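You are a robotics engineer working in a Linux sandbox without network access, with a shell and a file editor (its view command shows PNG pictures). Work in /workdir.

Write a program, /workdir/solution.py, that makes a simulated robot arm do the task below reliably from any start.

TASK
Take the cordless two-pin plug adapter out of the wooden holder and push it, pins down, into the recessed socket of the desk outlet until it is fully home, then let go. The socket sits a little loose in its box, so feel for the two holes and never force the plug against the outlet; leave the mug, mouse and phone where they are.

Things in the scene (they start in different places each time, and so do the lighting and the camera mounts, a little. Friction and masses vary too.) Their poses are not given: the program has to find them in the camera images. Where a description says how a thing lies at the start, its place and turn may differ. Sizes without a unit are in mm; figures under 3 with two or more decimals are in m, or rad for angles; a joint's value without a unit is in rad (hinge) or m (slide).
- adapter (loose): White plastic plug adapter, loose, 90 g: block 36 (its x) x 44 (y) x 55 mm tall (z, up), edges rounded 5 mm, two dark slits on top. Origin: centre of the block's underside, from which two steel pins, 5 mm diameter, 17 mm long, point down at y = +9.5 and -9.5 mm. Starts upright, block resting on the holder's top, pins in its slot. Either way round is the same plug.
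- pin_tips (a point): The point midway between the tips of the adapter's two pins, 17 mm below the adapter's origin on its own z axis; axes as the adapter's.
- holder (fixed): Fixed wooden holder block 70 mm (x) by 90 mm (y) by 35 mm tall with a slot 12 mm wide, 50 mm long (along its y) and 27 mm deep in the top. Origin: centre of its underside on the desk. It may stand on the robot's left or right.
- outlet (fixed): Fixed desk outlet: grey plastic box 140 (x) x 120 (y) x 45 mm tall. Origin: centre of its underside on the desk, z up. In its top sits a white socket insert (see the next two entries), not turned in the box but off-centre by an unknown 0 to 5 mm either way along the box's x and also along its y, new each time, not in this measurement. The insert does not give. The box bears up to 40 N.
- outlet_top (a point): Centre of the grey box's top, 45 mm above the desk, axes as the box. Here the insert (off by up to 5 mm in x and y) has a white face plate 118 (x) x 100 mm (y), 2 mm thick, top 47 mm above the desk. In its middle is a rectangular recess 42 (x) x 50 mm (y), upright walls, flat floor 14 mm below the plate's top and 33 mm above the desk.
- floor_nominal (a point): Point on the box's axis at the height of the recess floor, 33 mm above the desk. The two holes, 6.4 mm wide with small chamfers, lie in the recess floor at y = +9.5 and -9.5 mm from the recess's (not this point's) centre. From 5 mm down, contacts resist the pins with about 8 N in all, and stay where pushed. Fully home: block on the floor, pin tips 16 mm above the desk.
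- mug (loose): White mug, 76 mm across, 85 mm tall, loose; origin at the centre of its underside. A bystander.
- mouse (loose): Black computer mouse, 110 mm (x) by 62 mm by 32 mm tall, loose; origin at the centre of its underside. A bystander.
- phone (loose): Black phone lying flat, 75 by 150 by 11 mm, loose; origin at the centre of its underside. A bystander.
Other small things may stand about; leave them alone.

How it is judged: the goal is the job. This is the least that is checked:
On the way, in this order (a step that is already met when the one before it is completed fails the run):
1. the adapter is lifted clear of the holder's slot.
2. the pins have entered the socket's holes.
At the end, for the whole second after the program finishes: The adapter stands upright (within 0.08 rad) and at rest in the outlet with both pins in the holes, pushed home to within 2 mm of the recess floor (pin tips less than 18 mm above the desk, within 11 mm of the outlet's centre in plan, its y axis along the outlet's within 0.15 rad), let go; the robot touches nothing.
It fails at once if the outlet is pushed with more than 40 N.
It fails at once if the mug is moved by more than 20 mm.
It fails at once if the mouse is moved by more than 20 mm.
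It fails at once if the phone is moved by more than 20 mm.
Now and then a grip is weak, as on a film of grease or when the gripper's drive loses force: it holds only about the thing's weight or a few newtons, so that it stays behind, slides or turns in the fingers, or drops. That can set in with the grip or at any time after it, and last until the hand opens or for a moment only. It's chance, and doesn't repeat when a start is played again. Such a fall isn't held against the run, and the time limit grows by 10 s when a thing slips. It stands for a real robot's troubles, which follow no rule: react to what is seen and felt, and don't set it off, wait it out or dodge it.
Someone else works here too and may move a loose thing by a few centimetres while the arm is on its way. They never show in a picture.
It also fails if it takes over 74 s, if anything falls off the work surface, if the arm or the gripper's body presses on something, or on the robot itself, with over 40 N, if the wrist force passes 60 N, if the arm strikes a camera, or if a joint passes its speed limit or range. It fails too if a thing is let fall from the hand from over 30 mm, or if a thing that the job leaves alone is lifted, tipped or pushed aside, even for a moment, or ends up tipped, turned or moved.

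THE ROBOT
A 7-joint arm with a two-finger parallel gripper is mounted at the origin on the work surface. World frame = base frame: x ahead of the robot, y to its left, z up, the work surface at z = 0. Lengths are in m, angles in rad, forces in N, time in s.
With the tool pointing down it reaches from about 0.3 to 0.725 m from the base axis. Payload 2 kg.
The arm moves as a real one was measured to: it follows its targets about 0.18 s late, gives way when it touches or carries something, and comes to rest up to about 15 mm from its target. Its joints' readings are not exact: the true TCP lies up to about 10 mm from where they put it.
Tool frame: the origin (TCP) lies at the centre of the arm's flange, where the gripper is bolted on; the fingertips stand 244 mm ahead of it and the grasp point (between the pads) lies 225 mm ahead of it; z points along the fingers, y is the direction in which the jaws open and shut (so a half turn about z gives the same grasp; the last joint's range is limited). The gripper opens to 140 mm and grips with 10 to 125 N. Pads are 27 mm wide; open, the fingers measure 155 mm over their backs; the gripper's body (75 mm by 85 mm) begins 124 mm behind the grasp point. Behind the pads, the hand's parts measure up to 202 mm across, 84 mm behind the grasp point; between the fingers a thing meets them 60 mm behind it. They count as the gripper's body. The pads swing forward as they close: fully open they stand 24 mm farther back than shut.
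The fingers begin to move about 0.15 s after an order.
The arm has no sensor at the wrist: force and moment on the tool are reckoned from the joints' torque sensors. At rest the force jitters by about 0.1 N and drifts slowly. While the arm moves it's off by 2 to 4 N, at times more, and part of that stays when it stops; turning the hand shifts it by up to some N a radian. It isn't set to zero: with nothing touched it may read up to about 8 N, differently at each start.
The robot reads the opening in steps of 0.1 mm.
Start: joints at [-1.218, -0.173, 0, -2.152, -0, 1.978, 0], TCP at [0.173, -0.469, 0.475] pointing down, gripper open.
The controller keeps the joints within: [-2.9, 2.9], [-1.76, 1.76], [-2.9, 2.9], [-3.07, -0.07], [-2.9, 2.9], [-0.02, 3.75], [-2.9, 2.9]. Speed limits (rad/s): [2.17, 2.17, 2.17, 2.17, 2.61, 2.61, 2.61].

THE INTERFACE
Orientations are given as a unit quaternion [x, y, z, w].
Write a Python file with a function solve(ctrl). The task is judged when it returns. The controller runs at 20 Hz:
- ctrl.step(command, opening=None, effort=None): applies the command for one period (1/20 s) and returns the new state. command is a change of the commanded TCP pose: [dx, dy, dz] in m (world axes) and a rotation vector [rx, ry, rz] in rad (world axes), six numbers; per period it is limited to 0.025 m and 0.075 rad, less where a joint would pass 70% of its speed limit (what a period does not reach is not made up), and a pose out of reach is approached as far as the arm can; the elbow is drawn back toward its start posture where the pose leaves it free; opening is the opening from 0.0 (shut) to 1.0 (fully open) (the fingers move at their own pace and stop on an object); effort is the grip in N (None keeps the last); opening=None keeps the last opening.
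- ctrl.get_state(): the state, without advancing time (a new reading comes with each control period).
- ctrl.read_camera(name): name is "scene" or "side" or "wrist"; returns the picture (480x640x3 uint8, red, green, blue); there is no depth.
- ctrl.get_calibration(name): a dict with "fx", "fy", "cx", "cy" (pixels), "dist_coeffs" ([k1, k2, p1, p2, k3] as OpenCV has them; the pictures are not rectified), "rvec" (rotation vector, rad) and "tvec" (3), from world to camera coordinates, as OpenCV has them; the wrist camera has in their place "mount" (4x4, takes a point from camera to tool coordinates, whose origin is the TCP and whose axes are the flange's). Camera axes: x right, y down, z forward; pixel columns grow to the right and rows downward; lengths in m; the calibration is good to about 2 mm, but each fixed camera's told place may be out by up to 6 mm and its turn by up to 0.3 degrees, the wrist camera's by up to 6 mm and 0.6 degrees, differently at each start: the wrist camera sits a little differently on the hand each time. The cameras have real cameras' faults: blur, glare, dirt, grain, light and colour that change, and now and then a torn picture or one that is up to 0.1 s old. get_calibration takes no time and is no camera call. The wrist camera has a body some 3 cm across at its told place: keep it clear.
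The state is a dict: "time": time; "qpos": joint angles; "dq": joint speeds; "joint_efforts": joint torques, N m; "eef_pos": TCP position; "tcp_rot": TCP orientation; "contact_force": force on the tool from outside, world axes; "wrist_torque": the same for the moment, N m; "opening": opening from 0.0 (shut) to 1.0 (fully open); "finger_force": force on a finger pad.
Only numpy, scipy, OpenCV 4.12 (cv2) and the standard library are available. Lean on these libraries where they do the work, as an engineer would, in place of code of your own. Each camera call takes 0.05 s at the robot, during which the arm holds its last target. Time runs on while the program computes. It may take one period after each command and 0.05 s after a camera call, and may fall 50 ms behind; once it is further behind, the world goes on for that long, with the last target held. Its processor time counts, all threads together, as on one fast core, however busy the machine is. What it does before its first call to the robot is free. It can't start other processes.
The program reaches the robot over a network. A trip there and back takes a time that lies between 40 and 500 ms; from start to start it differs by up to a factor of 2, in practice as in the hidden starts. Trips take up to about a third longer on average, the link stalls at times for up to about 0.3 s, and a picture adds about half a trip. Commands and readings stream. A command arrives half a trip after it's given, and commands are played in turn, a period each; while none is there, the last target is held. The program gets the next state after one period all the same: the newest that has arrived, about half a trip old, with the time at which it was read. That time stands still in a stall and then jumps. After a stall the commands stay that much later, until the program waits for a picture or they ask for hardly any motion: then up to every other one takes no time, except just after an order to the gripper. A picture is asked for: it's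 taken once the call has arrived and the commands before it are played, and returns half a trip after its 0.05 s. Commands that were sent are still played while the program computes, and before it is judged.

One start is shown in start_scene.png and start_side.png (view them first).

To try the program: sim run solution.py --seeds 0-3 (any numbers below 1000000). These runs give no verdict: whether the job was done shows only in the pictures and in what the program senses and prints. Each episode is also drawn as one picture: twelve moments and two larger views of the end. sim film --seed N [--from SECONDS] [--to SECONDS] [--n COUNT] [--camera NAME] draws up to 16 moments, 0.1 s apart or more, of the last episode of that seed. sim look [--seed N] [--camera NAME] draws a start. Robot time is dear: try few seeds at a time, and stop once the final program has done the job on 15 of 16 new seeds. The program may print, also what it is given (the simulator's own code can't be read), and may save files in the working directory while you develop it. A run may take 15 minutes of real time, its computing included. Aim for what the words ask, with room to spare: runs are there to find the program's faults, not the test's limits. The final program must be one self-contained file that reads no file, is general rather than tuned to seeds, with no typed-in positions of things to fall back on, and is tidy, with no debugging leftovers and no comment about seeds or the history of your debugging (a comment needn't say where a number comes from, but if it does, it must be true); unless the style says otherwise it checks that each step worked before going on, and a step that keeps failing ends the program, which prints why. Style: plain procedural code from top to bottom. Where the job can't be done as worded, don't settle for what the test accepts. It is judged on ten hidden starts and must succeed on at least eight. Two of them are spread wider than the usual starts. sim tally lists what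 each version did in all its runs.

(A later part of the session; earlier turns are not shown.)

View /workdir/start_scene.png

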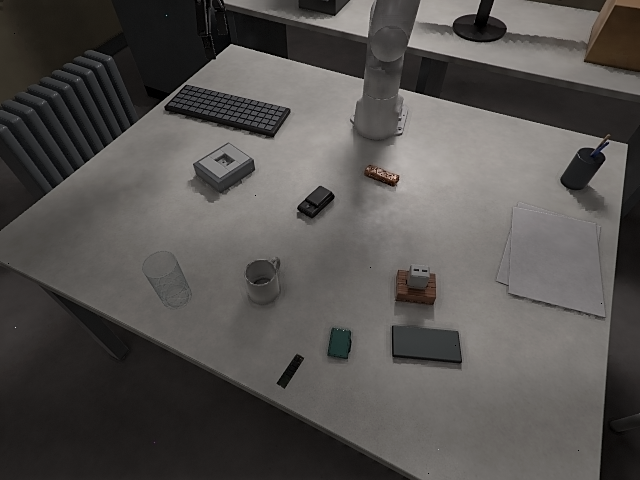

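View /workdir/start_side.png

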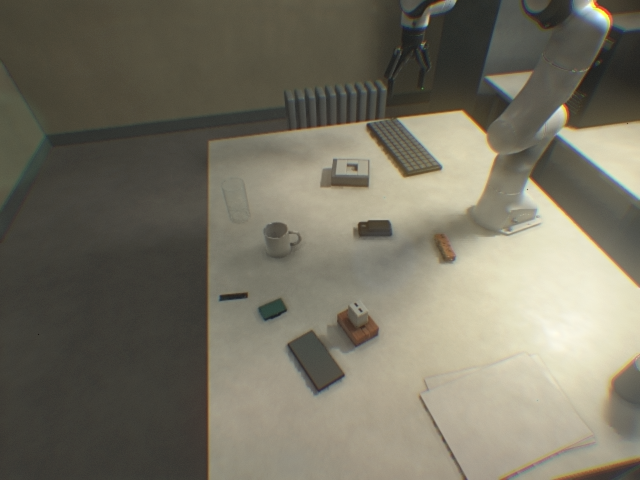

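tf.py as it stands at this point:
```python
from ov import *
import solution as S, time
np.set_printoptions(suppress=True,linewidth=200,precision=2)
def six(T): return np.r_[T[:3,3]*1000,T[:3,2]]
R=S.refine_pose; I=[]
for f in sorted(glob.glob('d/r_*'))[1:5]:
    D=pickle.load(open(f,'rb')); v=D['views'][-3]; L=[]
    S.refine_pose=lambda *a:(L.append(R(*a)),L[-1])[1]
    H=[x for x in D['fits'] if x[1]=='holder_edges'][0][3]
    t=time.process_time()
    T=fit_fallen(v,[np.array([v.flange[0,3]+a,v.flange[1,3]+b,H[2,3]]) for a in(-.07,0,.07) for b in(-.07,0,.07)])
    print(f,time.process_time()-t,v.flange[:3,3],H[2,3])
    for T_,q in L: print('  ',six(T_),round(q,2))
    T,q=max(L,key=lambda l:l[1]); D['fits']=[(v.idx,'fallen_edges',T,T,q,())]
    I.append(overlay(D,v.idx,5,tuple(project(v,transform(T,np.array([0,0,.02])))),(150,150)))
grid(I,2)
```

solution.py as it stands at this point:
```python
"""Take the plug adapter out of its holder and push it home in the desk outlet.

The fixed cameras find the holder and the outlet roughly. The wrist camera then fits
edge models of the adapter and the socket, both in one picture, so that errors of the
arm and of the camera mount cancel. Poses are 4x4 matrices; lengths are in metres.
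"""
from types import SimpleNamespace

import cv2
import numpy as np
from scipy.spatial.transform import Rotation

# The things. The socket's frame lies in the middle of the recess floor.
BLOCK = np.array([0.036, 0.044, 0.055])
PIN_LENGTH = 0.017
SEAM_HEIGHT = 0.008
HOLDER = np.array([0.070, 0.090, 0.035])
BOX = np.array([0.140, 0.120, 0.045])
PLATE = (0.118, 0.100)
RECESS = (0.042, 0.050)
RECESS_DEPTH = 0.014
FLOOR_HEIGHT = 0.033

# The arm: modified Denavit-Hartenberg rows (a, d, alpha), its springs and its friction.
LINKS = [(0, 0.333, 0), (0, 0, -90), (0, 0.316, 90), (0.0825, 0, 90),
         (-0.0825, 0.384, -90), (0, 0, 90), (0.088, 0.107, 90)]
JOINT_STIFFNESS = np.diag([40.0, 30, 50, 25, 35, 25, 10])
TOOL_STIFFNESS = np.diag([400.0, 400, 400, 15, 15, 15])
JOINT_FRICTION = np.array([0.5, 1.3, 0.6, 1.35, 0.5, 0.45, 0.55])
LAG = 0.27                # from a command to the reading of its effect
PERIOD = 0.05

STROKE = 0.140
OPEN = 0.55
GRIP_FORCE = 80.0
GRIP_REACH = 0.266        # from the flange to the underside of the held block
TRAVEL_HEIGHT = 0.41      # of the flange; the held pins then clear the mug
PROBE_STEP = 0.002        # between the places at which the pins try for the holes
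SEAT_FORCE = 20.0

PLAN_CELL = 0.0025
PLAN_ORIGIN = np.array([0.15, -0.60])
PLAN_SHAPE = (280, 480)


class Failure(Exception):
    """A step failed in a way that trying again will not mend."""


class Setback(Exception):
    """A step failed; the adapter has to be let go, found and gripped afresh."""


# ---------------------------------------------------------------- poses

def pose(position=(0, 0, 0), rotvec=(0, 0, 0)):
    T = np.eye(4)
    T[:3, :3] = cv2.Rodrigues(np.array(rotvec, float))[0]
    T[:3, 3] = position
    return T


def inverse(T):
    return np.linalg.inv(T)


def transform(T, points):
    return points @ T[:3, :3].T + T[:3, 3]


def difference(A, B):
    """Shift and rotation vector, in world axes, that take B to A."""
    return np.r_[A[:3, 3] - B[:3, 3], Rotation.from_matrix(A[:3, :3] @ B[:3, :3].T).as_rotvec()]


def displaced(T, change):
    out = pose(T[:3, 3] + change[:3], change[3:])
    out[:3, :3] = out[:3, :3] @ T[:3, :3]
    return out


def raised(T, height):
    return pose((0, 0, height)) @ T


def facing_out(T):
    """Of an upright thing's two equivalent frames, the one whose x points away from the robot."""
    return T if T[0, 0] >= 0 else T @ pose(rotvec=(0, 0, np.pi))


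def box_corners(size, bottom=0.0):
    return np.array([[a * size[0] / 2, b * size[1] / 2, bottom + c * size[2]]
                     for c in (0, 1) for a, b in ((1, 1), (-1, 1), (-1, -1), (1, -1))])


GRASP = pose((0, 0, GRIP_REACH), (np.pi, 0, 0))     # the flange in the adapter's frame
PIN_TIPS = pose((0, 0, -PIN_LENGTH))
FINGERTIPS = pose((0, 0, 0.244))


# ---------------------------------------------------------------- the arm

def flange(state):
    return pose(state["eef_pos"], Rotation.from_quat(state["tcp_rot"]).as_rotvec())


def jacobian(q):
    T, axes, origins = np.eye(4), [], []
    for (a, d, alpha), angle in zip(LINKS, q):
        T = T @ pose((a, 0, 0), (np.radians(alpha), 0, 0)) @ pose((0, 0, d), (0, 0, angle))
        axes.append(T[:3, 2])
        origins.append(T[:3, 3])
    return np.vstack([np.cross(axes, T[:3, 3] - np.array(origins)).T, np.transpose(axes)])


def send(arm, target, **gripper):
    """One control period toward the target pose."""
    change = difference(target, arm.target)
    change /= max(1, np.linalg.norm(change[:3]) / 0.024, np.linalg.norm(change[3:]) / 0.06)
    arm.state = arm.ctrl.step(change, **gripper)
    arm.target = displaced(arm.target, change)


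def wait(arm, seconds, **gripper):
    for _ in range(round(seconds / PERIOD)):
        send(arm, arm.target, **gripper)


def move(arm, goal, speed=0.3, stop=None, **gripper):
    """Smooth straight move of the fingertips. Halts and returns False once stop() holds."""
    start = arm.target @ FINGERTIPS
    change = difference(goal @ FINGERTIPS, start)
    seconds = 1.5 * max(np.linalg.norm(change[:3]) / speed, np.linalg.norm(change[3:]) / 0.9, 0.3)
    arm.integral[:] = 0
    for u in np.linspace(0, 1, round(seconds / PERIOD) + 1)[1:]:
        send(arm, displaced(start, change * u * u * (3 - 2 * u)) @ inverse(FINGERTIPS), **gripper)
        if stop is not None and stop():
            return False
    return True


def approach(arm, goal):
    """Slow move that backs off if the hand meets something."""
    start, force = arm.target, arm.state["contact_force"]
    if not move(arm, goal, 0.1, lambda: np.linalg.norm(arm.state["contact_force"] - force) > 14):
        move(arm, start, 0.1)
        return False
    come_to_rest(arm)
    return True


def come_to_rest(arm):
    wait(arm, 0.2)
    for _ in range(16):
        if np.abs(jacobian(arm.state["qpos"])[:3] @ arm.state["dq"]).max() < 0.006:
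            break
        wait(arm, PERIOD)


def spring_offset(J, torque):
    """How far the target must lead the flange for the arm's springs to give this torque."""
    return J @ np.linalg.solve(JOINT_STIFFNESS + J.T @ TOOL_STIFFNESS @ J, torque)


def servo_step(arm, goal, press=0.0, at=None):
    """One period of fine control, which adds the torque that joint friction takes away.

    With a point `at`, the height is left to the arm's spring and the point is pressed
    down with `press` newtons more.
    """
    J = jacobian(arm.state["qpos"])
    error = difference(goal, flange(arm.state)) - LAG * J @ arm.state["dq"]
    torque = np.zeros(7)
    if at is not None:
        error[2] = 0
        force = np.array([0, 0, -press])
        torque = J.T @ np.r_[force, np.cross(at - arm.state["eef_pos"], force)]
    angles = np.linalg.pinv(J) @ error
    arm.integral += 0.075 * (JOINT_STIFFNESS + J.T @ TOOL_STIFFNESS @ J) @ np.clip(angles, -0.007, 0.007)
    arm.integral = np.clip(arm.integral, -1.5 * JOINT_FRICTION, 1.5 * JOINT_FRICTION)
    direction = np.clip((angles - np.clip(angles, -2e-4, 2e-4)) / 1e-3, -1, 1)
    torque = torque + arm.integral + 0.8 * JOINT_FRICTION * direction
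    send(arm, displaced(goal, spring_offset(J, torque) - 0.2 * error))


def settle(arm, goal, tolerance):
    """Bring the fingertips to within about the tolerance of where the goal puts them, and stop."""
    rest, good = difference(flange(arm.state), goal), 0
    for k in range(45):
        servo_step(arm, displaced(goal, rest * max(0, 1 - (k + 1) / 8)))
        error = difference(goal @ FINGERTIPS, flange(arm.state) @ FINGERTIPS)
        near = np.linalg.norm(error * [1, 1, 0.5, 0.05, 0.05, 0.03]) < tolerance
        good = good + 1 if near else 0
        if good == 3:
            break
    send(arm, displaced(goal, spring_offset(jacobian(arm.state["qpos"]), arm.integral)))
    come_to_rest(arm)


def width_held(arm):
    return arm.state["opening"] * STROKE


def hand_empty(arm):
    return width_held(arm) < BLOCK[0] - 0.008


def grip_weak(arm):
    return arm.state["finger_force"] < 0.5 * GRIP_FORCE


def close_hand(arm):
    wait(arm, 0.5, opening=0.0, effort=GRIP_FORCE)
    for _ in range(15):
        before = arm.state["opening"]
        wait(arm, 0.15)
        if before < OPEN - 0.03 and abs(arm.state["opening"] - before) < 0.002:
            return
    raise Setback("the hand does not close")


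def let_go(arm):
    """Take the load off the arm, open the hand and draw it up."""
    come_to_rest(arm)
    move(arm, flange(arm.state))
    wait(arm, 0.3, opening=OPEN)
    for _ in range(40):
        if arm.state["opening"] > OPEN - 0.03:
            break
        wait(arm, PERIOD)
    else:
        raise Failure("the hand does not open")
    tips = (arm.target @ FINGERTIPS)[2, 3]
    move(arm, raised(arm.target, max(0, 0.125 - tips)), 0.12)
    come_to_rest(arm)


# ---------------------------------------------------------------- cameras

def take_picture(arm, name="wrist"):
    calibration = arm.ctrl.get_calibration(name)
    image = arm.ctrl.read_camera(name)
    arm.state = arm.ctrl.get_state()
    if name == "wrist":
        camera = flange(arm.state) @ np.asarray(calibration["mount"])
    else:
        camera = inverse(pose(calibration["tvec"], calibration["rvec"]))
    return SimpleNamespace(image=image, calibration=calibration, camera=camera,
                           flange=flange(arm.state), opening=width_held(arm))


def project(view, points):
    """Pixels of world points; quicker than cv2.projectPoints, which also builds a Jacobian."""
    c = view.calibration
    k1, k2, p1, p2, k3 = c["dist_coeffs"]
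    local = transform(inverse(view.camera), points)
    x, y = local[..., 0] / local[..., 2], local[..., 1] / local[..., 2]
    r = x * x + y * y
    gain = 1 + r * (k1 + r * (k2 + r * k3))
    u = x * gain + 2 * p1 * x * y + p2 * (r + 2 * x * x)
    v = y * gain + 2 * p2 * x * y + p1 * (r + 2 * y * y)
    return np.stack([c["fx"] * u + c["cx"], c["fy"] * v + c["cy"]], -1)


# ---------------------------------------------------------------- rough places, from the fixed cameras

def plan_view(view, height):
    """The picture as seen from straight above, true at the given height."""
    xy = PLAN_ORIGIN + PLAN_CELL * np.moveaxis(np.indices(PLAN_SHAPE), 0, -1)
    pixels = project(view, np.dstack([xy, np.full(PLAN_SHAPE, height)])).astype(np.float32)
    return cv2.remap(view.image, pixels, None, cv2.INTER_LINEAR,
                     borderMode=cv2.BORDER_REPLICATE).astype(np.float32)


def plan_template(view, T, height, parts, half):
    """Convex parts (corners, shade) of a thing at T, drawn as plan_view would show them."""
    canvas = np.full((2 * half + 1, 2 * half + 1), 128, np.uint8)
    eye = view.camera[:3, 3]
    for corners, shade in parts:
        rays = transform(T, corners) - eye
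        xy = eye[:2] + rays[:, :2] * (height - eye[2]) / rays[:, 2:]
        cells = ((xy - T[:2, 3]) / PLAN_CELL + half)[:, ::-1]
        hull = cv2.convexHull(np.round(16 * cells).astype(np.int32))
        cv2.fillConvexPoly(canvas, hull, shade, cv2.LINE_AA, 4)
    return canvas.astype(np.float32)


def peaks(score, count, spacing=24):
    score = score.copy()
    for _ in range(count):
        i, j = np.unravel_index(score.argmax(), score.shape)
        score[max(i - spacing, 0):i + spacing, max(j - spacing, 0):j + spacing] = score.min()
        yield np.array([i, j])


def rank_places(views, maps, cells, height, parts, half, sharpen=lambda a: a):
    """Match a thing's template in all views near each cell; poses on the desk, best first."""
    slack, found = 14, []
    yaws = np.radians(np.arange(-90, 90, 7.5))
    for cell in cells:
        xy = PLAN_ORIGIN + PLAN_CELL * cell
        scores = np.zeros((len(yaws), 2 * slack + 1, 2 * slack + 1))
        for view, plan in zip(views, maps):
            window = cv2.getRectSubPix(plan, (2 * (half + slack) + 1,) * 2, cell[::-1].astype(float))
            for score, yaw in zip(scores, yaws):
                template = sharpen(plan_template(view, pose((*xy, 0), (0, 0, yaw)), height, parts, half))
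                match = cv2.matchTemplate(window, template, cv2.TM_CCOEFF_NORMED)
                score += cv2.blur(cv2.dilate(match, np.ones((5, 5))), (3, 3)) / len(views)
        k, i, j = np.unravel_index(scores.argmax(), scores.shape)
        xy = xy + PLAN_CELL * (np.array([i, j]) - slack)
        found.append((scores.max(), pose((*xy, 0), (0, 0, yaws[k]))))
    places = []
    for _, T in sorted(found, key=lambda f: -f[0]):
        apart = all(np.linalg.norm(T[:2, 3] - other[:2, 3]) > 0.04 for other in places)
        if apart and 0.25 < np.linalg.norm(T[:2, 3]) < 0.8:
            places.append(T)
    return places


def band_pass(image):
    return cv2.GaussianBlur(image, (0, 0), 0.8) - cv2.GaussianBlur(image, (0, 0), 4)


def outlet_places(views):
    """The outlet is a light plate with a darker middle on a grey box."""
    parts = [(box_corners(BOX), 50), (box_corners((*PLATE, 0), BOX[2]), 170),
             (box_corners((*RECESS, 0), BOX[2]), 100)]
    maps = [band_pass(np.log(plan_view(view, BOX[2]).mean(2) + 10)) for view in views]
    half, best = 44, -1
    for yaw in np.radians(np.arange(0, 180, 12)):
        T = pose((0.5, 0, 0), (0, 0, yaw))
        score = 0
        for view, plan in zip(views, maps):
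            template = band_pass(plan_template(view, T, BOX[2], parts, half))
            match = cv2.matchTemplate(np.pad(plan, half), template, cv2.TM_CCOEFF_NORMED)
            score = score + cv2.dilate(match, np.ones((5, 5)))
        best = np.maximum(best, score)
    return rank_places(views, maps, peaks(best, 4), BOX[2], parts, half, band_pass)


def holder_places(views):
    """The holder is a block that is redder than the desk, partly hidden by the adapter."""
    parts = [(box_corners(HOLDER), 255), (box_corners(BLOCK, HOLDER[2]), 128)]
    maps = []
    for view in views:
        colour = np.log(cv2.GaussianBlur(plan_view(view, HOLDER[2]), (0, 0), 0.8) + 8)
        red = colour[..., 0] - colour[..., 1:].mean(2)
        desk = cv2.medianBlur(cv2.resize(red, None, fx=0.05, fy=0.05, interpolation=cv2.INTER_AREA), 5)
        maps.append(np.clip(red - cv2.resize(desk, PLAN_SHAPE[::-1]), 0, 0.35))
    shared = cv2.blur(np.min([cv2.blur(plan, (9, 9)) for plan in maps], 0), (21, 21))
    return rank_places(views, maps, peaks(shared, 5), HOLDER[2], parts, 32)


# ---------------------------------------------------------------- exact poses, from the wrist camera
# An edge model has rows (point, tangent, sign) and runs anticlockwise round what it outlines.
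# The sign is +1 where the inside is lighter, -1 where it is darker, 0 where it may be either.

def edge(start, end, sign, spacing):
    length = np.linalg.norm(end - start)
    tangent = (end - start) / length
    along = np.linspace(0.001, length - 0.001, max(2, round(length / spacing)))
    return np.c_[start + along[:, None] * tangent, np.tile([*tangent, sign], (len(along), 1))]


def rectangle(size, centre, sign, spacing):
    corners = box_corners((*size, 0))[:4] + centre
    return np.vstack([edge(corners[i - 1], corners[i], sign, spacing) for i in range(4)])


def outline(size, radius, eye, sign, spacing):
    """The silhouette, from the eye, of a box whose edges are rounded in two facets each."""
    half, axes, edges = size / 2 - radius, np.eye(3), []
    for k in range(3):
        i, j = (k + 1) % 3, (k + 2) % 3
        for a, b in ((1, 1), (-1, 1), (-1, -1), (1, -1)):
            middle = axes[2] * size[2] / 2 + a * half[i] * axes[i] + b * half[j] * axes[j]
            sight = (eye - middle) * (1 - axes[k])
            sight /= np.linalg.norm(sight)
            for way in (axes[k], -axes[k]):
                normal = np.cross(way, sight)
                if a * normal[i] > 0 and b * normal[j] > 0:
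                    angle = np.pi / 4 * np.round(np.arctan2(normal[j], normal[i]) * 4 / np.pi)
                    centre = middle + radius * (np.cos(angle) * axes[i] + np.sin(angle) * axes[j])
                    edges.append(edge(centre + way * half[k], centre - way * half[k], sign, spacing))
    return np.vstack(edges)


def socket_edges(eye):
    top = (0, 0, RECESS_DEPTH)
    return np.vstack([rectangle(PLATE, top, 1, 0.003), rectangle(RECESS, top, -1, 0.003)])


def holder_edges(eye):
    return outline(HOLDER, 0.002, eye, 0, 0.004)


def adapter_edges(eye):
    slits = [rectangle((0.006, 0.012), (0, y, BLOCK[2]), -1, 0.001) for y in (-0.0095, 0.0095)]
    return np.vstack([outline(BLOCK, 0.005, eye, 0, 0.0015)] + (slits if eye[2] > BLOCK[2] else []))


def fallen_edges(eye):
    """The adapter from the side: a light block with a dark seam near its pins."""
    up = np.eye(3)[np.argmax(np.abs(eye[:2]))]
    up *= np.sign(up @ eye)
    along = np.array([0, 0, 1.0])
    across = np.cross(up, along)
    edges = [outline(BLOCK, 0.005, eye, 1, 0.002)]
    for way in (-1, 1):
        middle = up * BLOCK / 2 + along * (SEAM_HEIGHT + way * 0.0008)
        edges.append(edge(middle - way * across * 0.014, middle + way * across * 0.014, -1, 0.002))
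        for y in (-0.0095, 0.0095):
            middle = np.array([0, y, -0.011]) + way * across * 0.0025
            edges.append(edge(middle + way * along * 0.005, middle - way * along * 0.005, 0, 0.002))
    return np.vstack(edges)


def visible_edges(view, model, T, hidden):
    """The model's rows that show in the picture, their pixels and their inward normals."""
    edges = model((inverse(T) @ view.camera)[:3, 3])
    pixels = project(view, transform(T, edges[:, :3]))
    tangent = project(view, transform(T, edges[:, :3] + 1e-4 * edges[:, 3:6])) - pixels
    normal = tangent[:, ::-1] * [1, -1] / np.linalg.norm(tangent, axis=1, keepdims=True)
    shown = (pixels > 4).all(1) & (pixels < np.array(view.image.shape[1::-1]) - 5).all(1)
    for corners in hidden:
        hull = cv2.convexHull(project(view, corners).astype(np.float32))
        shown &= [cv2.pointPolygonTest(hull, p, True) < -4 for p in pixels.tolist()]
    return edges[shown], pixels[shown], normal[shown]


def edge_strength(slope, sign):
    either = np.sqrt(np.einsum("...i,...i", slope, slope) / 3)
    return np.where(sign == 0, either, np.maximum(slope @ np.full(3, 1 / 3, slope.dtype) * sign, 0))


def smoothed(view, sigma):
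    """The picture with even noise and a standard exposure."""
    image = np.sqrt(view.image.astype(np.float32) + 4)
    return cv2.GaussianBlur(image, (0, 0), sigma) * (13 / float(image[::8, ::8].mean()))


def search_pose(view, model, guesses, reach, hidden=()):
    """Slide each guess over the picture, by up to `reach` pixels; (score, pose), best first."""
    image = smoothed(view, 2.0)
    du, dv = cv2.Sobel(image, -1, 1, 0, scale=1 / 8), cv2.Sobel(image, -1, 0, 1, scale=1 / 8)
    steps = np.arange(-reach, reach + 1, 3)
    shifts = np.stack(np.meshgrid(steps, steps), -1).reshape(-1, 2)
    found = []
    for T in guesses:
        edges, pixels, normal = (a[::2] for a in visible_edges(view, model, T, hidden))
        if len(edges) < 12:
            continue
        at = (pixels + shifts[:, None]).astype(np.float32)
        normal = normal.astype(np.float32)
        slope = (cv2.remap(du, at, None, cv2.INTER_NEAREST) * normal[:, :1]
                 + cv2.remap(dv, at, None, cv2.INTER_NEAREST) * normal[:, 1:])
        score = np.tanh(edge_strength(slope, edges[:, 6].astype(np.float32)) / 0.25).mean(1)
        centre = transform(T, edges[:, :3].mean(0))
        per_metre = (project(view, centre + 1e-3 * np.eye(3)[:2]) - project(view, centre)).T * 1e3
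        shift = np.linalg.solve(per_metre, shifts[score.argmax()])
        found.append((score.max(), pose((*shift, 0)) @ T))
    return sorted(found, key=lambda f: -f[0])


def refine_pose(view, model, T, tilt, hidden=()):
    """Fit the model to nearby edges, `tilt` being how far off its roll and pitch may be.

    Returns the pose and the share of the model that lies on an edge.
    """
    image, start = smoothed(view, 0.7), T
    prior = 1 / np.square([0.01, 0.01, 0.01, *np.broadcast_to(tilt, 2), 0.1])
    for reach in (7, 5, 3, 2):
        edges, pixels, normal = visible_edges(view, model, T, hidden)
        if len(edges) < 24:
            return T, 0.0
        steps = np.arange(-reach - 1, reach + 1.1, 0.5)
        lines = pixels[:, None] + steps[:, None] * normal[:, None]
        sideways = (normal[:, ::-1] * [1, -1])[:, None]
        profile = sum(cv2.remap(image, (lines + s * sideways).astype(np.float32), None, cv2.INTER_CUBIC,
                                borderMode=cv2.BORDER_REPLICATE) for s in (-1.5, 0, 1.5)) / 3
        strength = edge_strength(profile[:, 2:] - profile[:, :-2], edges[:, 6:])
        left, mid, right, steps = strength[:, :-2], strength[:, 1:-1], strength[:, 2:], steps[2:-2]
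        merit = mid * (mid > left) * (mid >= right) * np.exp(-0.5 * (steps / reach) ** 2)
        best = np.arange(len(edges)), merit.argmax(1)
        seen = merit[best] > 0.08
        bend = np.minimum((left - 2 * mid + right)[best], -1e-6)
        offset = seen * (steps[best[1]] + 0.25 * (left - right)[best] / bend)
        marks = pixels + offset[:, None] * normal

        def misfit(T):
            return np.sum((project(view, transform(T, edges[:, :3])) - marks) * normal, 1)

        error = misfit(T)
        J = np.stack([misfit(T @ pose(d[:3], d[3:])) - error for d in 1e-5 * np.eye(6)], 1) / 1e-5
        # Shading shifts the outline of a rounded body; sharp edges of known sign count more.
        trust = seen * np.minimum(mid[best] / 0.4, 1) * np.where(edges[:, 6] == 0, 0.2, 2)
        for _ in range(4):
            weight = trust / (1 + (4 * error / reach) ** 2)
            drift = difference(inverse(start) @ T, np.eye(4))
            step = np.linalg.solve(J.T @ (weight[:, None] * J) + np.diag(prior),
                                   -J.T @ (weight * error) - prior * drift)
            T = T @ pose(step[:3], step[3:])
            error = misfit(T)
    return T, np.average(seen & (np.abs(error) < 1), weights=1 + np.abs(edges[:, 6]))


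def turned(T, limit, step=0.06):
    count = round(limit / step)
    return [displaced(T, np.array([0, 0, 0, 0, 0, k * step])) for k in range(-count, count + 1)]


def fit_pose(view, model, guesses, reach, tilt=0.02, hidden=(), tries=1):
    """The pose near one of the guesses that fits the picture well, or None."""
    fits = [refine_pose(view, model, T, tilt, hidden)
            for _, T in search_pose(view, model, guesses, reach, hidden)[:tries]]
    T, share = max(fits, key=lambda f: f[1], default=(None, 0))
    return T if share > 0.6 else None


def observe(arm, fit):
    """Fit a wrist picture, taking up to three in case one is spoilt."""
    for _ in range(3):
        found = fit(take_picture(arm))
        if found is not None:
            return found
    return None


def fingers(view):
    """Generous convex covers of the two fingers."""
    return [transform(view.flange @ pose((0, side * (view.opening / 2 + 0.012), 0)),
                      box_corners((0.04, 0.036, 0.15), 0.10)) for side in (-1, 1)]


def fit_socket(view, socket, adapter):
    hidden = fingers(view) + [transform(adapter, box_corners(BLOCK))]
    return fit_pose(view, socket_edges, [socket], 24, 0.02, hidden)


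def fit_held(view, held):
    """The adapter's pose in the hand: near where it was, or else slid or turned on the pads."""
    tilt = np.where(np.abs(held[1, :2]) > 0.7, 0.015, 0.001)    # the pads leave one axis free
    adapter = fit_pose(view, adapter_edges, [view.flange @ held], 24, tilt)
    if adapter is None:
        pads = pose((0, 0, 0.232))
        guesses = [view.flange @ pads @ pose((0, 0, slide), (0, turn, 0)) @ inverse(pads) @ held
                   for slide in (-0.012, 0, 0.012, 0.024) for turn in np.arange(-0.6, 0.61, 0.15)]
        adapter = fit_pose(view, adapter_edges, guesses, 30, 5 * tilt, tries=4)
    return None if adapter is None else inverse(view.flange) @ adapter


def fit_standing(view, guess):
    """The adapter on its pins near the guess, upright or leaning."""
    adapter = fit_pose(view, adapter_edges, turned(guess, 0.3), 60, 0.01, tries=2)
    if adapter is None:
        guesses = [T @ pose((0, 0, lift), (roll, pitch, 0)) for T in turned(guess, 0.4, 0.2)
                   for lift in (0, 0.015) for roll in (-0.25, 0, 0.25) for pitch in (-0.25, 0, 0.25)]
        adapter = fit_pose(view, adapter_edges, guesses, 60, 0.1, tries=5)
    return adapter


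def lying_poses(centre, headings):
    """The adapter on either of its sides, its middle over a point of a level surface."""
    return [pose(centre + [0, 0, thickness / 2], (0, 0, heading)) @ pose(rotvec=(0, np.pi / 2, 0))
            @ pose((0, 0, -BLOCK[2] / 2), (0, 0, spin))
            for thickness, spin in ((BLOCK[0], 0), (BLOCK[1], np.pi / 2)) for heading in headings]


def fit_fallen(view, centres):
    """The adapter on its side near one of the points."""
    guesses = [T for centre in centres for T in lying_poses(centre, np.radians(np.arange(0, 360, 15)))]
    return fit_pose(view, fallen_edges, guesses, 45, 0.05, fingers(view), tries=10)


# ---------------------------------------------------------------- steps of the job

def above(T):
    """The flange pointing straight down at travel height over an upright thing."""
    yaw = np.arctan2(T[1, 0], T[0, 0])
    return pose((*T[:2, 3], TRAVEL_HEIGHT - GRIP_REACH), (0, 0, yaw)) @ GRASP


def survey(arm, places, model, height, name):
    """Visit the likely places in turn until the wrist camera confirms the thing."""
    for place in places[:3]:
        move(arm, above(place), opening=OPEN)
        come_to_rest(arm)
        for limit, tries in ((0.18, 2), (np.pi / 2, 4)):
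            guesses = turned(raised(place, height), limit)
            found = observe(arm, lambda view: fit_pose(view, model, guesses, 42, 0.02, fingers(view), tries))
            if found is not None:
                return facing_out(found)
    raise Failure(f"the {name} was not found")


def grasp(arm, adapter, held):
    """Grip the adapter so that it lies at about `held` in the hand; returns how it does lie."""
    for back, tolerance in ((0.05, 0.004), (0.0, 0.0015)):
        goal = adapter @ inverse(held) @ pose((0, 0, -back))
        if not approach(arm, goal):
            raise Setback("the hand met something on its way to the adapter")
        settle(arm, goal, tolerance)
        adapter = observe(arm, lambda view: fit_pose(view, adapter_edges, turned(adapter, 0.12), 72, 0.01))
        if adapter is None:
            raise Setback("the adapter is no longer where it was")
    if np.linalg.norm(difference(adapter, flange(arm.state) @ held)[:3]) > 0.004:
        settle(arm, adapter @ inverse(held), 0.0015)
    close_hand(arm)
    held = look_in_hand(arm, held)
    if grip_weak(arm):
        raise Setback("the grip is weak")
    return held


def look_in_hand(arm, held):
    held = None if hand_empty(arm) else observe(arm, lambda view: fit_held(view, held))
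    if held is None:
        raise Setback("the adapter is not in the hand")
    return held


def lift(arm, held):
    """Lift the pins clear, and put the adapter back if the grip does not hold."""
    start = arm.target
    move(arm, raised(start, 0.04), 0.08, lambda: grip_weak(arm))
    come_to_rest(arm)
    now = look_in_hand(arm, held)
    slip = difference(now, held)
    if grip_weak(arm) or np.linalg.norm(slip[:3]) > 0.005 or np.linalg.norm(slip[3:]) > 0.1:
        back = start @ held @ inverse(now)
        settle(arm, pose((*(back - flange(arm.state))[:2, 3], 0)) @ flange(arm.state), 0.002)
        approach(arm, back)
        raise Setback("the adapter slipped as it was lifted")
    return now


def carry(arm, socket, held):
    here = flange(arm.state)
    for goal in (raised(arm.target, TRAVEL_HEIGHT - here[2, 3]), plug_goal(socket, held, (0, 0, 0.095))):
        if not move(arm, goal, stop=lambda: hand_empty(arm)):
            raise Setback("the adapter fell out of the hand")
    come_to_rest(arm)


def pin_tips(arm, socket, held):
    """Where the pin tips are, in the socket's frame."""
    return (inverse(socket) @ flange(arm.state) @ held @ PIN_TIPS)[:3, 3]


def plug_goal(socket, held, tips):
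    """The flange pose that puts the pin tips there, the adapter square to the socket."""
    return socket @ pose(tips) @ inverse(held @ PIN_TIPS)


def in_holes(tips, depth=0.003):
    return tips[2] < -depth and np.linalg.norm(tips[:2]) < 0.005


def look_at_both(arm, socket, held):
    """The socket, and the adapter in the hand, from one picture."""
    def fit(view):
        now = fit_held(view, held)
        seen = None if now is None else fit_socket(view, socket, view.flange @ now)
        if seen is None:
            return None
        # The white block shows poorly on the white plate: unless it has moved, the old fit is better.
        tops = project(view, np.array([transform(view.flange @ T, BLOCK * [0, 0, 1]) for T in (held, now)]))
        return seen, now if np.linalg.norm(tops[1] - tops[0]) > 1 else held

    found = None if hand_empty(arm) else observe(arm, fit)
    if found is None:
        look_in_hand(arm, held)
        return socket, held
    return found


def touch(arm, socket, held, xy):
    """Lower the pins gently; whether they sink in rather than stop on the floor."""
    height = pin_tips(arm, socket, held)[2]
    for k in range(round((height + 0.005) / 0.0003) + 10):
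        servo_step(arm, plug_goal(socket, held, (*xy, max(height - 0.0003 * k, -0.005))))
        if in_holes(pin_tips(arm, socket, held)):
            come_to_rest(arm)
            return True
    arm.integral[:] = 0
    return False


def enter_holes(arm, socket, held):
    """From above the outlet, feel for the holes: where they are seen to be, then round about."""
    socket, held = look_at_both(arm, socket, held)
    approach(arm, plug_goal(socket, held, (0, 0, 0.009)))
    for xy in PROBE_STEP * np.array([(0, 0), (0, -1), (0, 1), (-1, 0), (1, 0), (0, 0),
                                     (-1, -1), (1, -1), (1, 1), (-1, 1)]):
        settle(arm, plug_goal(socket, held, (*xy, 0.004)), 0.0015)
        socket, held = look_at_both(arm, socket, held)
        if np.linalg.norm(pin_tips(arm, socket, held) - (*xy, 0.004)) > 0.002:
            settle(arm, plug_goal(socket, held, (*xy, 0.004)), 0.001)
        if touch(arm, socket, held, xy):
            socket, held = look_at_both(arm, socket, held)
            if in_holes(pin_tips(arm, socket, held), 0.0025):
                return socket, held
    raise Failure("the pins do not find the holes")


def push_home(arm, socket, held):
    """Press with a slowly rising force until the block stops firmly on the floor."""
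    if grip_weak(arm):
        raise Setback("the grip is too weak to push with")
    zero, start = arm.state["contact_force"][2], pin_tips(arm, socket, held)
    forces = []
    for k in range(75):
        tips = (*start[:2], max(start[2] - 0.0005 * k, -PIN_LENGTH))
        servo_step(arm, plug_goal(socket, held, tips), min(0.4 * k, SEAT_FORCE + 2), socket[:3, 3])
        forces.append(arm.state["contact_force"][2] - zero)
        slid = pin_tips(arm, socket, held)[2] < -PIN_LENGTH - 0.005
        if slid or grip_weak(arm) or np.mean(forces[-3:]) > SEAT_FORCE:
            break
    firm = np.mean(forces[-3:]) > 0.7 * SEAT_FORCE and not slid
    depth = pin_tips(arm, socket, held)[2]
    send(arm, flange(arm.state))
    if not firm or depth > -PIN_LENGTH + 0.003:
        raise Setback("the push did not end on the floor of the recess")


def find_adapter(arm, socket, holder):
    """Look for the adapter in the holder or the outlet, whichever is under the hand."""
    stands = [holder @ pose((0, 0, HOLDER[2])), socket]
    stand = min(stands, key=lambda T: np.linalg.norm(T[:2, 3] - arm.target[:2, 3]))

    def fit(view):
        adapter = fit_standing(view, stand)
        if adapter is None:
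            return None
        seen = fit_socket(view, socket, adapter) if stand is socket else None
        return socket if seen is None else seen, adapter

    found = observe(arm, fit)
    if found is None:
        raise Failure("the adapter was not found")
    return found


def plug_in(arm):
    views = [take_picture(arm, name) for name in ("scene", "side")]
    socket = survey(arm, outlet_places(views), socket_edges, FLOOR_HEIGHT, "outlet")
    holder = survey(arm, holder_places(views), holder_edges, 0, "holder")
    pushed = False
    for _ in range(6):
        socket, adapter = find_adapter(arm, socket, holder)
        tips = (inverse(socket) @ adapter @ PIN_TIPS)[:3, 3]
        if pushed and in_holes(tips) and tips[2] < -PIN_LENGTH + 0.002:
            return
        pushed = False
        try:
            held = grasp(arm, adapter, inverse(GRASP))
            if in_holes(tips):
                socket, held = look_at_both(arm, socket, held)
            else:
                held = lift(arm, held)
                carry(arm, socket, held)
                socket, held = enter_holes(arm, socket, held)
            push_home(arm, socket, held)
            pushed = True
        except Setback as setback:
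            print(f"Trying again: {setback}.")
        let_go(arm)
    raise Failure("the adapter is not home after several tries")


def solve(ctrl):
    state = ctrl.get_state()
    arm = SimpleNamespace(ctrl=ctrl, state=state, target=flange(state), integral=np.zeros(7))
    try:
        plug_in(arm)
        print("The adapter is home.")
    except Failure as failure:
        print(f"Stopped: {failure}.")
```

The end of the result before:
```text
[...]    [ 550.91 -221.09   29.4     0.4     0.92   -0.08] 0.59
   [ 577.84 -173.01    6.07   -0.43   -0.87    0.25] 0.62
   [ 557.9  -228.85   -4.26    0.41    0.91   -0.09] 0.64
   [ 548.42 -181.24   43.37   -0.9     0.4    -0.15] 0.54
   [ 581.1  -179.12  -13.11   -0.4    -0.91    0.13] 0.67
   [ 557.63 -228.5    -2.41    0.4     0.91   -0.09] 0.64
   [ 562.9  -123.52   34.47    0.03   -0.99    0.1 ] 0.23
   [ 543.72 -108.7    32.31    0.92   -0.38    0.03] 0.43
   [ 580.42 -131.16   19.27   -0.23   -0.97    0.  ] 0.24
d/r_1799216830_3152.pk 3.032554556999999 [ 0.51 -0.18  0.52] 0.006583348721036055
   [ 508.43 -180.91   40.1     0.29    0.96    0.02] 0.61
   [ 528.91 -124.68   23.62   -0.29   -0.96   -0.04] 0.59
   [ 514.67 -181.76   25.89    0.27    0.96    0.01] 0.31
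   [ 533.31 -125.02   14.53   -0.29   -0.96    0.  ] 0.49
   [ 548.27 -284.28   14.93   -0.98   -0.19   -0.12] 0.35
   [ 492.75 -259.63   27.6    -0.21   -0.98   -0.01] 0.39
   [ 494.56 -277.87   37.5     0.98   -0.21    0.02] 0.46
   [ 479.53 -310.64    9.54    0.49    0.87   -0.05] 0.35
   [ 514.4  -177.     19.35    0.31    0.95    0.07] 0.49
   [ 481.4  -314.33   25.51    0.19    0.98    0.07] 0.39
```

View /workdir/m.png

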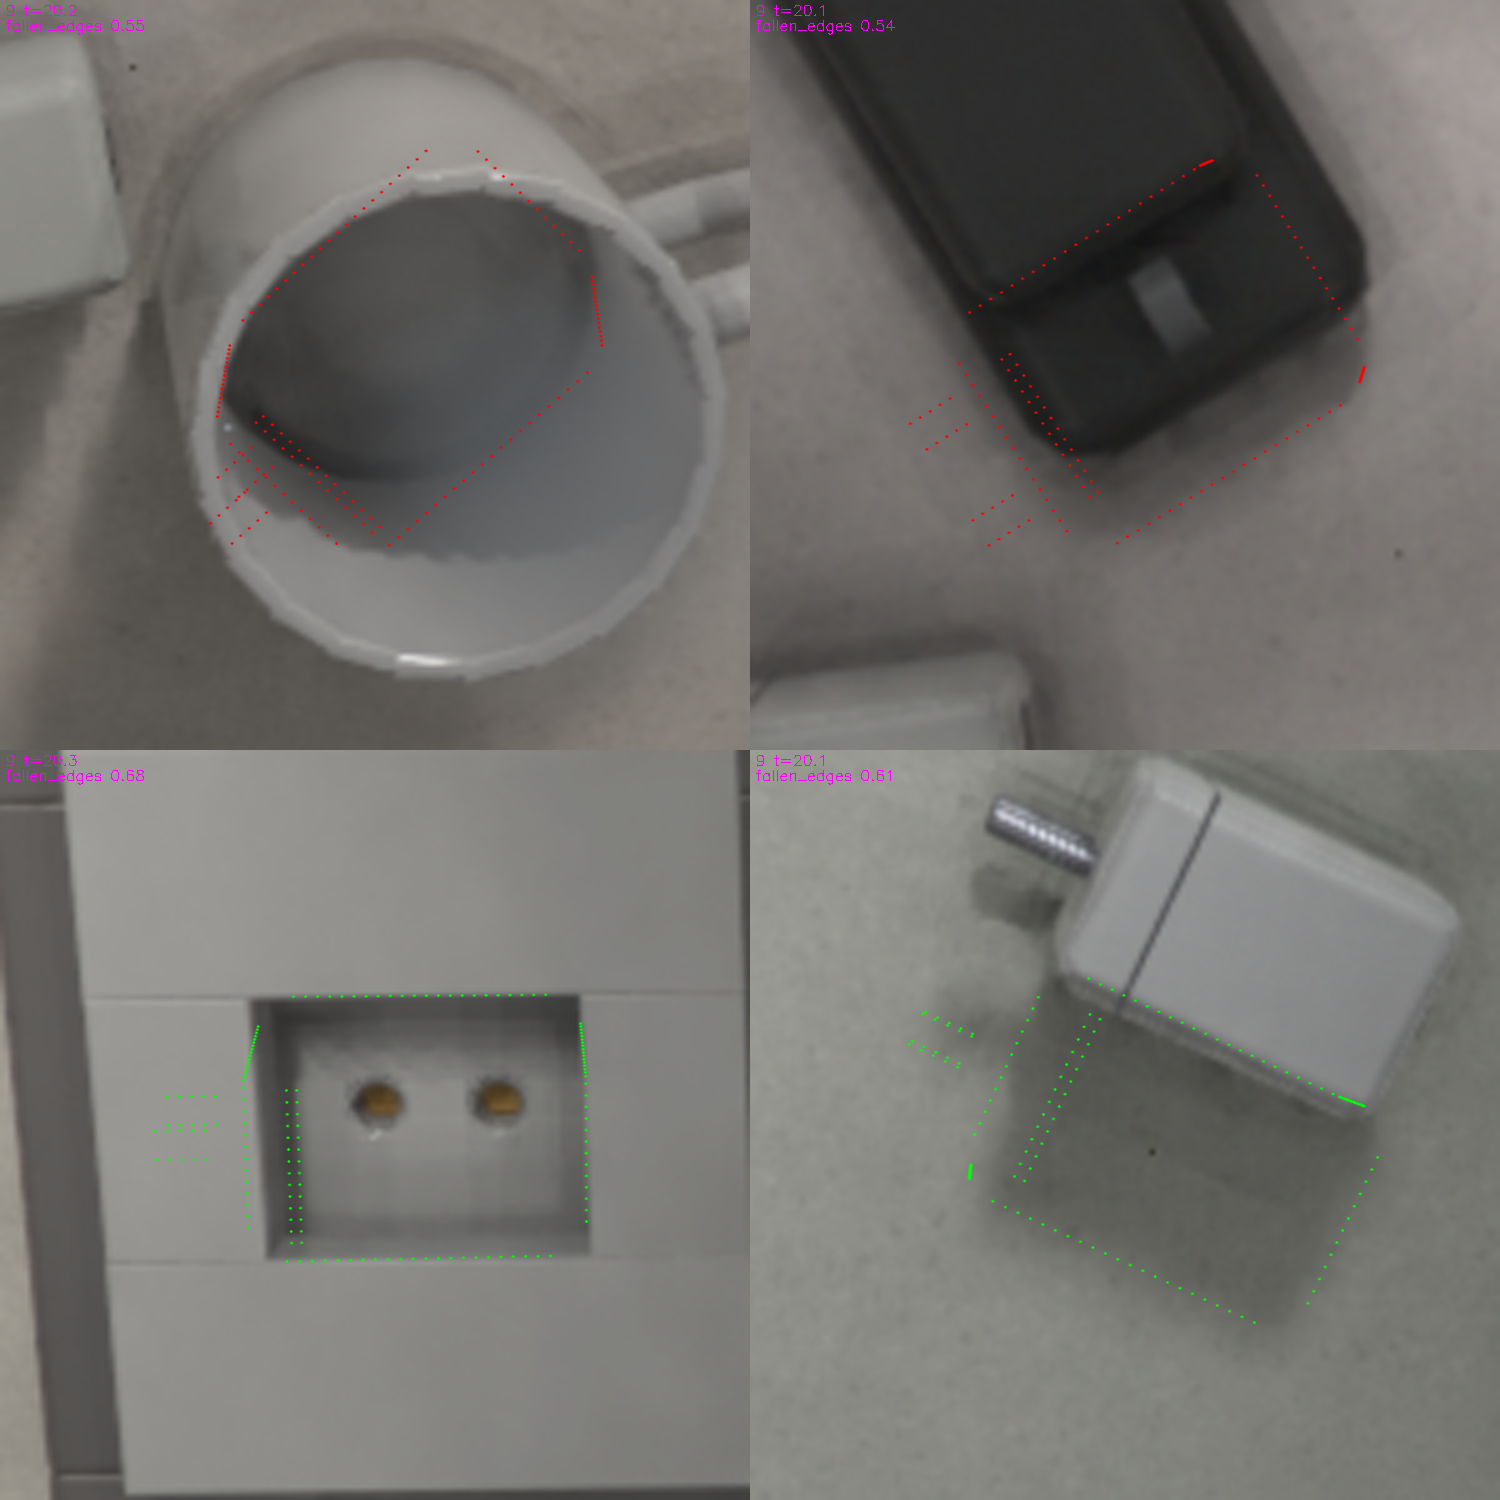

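```bash
cd /workdir; python3 - <<'E'
s=open('solution.py').read()
def rep(a,b):
    global s
    assert s.count(a)==1,a
    s=s.replace(a,b)
rep("edges.append(edge(centre + way * half[k], centre - way * half[k], sign, spacing))","edges.append(edge(centre - way * half[k], centre + way * half[k], sign, spacing / shortening))")
rep('''            sight /= np.linalg.norm(sight)
''','''            shortening = np.linalg.norm(sight) / np.linalg.norm(eye - middle)
            sight /= np.linalg.norm(sight)
''')
rep("SEAM_HEIGHT = 0.008","SEAM_HEIGHT = 0.012")
rep("edge(middle - way * across * 0.014, middle + way * across * 0.014, -1, 0.002)","edge(middle - way * across * 0.015, middle + way * across * 0.015, -1, 0.002)")
open('solution.py','w').write(s)
E
python3 tf.py
```

View /workdir/m.png

```text
d/r_1799216830_1549.pk 2.8543777169999993 [ 0.61 -0.06  0.52] 0.009876616270488841
   [ 638.15 -105.82   20.16    0.04    1.     -0.01] 0.92
   [ 638.12 -105.81   20.3     0.04    1.     -0.01] 0.92
   [ 642.57 -106.26   19.09    0.04    1.      0.  ] 0.69
   [642.71 -50.8    9.39  -0.05  -1.     0.05] 0.68
   [642.7  -50.8    9.39  -0.05  -1.     0.05] 0.68
   [ 637.58 -105.67   22.25    0.04    1.     -0.02] 0.91
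   [ 637.48 -105.62   22.67    0.04    1.     -0.02] 0.91
   [ 633.63 -105.52   23.59    0.04    1.     -0.01] 0.63
   [645.91 -51.14  10.33  -0.05  -1.     0.04] 0.49
   [ 638.34 -105.84   19.83    0.03    1.     -0.01] 0.95
d/r_1799216830_1893.pk 3.136448497 [ 0.48 -0.    0.52] 0.0029261124177940028
   [ 520.8  -115.17    4.05    0.09    1.     -0.04] 0.87
   [ 517.47 -112.09   16.87    0.11    0.99   -0.1 ] 0.81
   [ 520.79 -115.15    4.12    0.09    1.     -0.04] 0.87
   [ 516.82 -111.61   18.91    0.11    0.99   -0.1 ] 0.81
   [ 520.7  -115.19    3.92    0.09    1.     -0.04] 0.88
   [526.29 -61.26  -0.05  -0.08  -1.    -0.  ] 0.62
   [ 517.43 -112.06   17.      0.11    0.99   -0.1 ] 0.8
   [ 516.74 -111.53   19.29    0.11    0.99   -0.1 ] 0.82
   [ 520.68 -115.18    3.98    0.09    1.     -0.04] 0.88
   [521.69 -56.    17.03  -0.11  -0.98   0.15] 0.56
d/r_1799216830_3073.pk 2.364479375 [ 0.54 -0.1   0.52] 0.004399496442357754
   [602.8  -71.87  14.55  -0.68  -0.73  -0.  ] 0.9
   [601.02 -71.29  21.34  -0.67  -0.74  -0.04] 0.88
   [602.8  -71.87  14.55  -0.68  -0.73  -0.  ] 0.9
   [601.05 -71.31  21.23  -0.67  -0.74  -0.04] 0.88
   [ 567.85 -112.82    6.43    0.68    0.73   -0.07] 0.66
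   [ 567.75 -112.8     6.72    0.68    0.73   -0.06] 0.67
   [ 564.49 -112.26   18.03    0.67    0.74    0.04] 0.64
   [600.59 -71.08  22.87  -0.66  -0.75  -0.04] 0.86
   [602.6  -71.74  14.98  -0.67  -0.74  -0.  ] 0.89
   [602.58 -71.73  15.06  -0.67  -0.74  -0.  ] 0.9
d/r_1799216830_3152.pk 2.4857732870000007 [ 0.51 -0.18  0.52] 0.006583348721036055
   [ 478.35 -170.22   -3.88    0.29    0.96    0.03] 0.95
   [ 478.35 -170.22   -3.88    0.29    0.96    0.03] 0.95
   [ 482.44 -171.5    -0.71    0.29    0.96    0.03] 0.75
   [ 482.4  -171.51   -0.52    0.29    0.96    0.03] 0.75
   [ 490.73 -119.11   11.92   -0.29   -0.96   -0.02] 0.57
   [ 478.2  -170.2    -3.65    0.3     0.95    0.03] 0.96
   [ 477.83 -171.07    0.1     0.29    0.96   -0.  ] 0.86
   [ 478.48 -170.25   -3.95    0.29    0.96    0.03] 0.96
   [ 478.33 -170.35   -1.1     0.3     0.95    0.02] 0.83
   [ 478.22 -170.2    -3.82    0.3     0.95    0.03] 0.95
```

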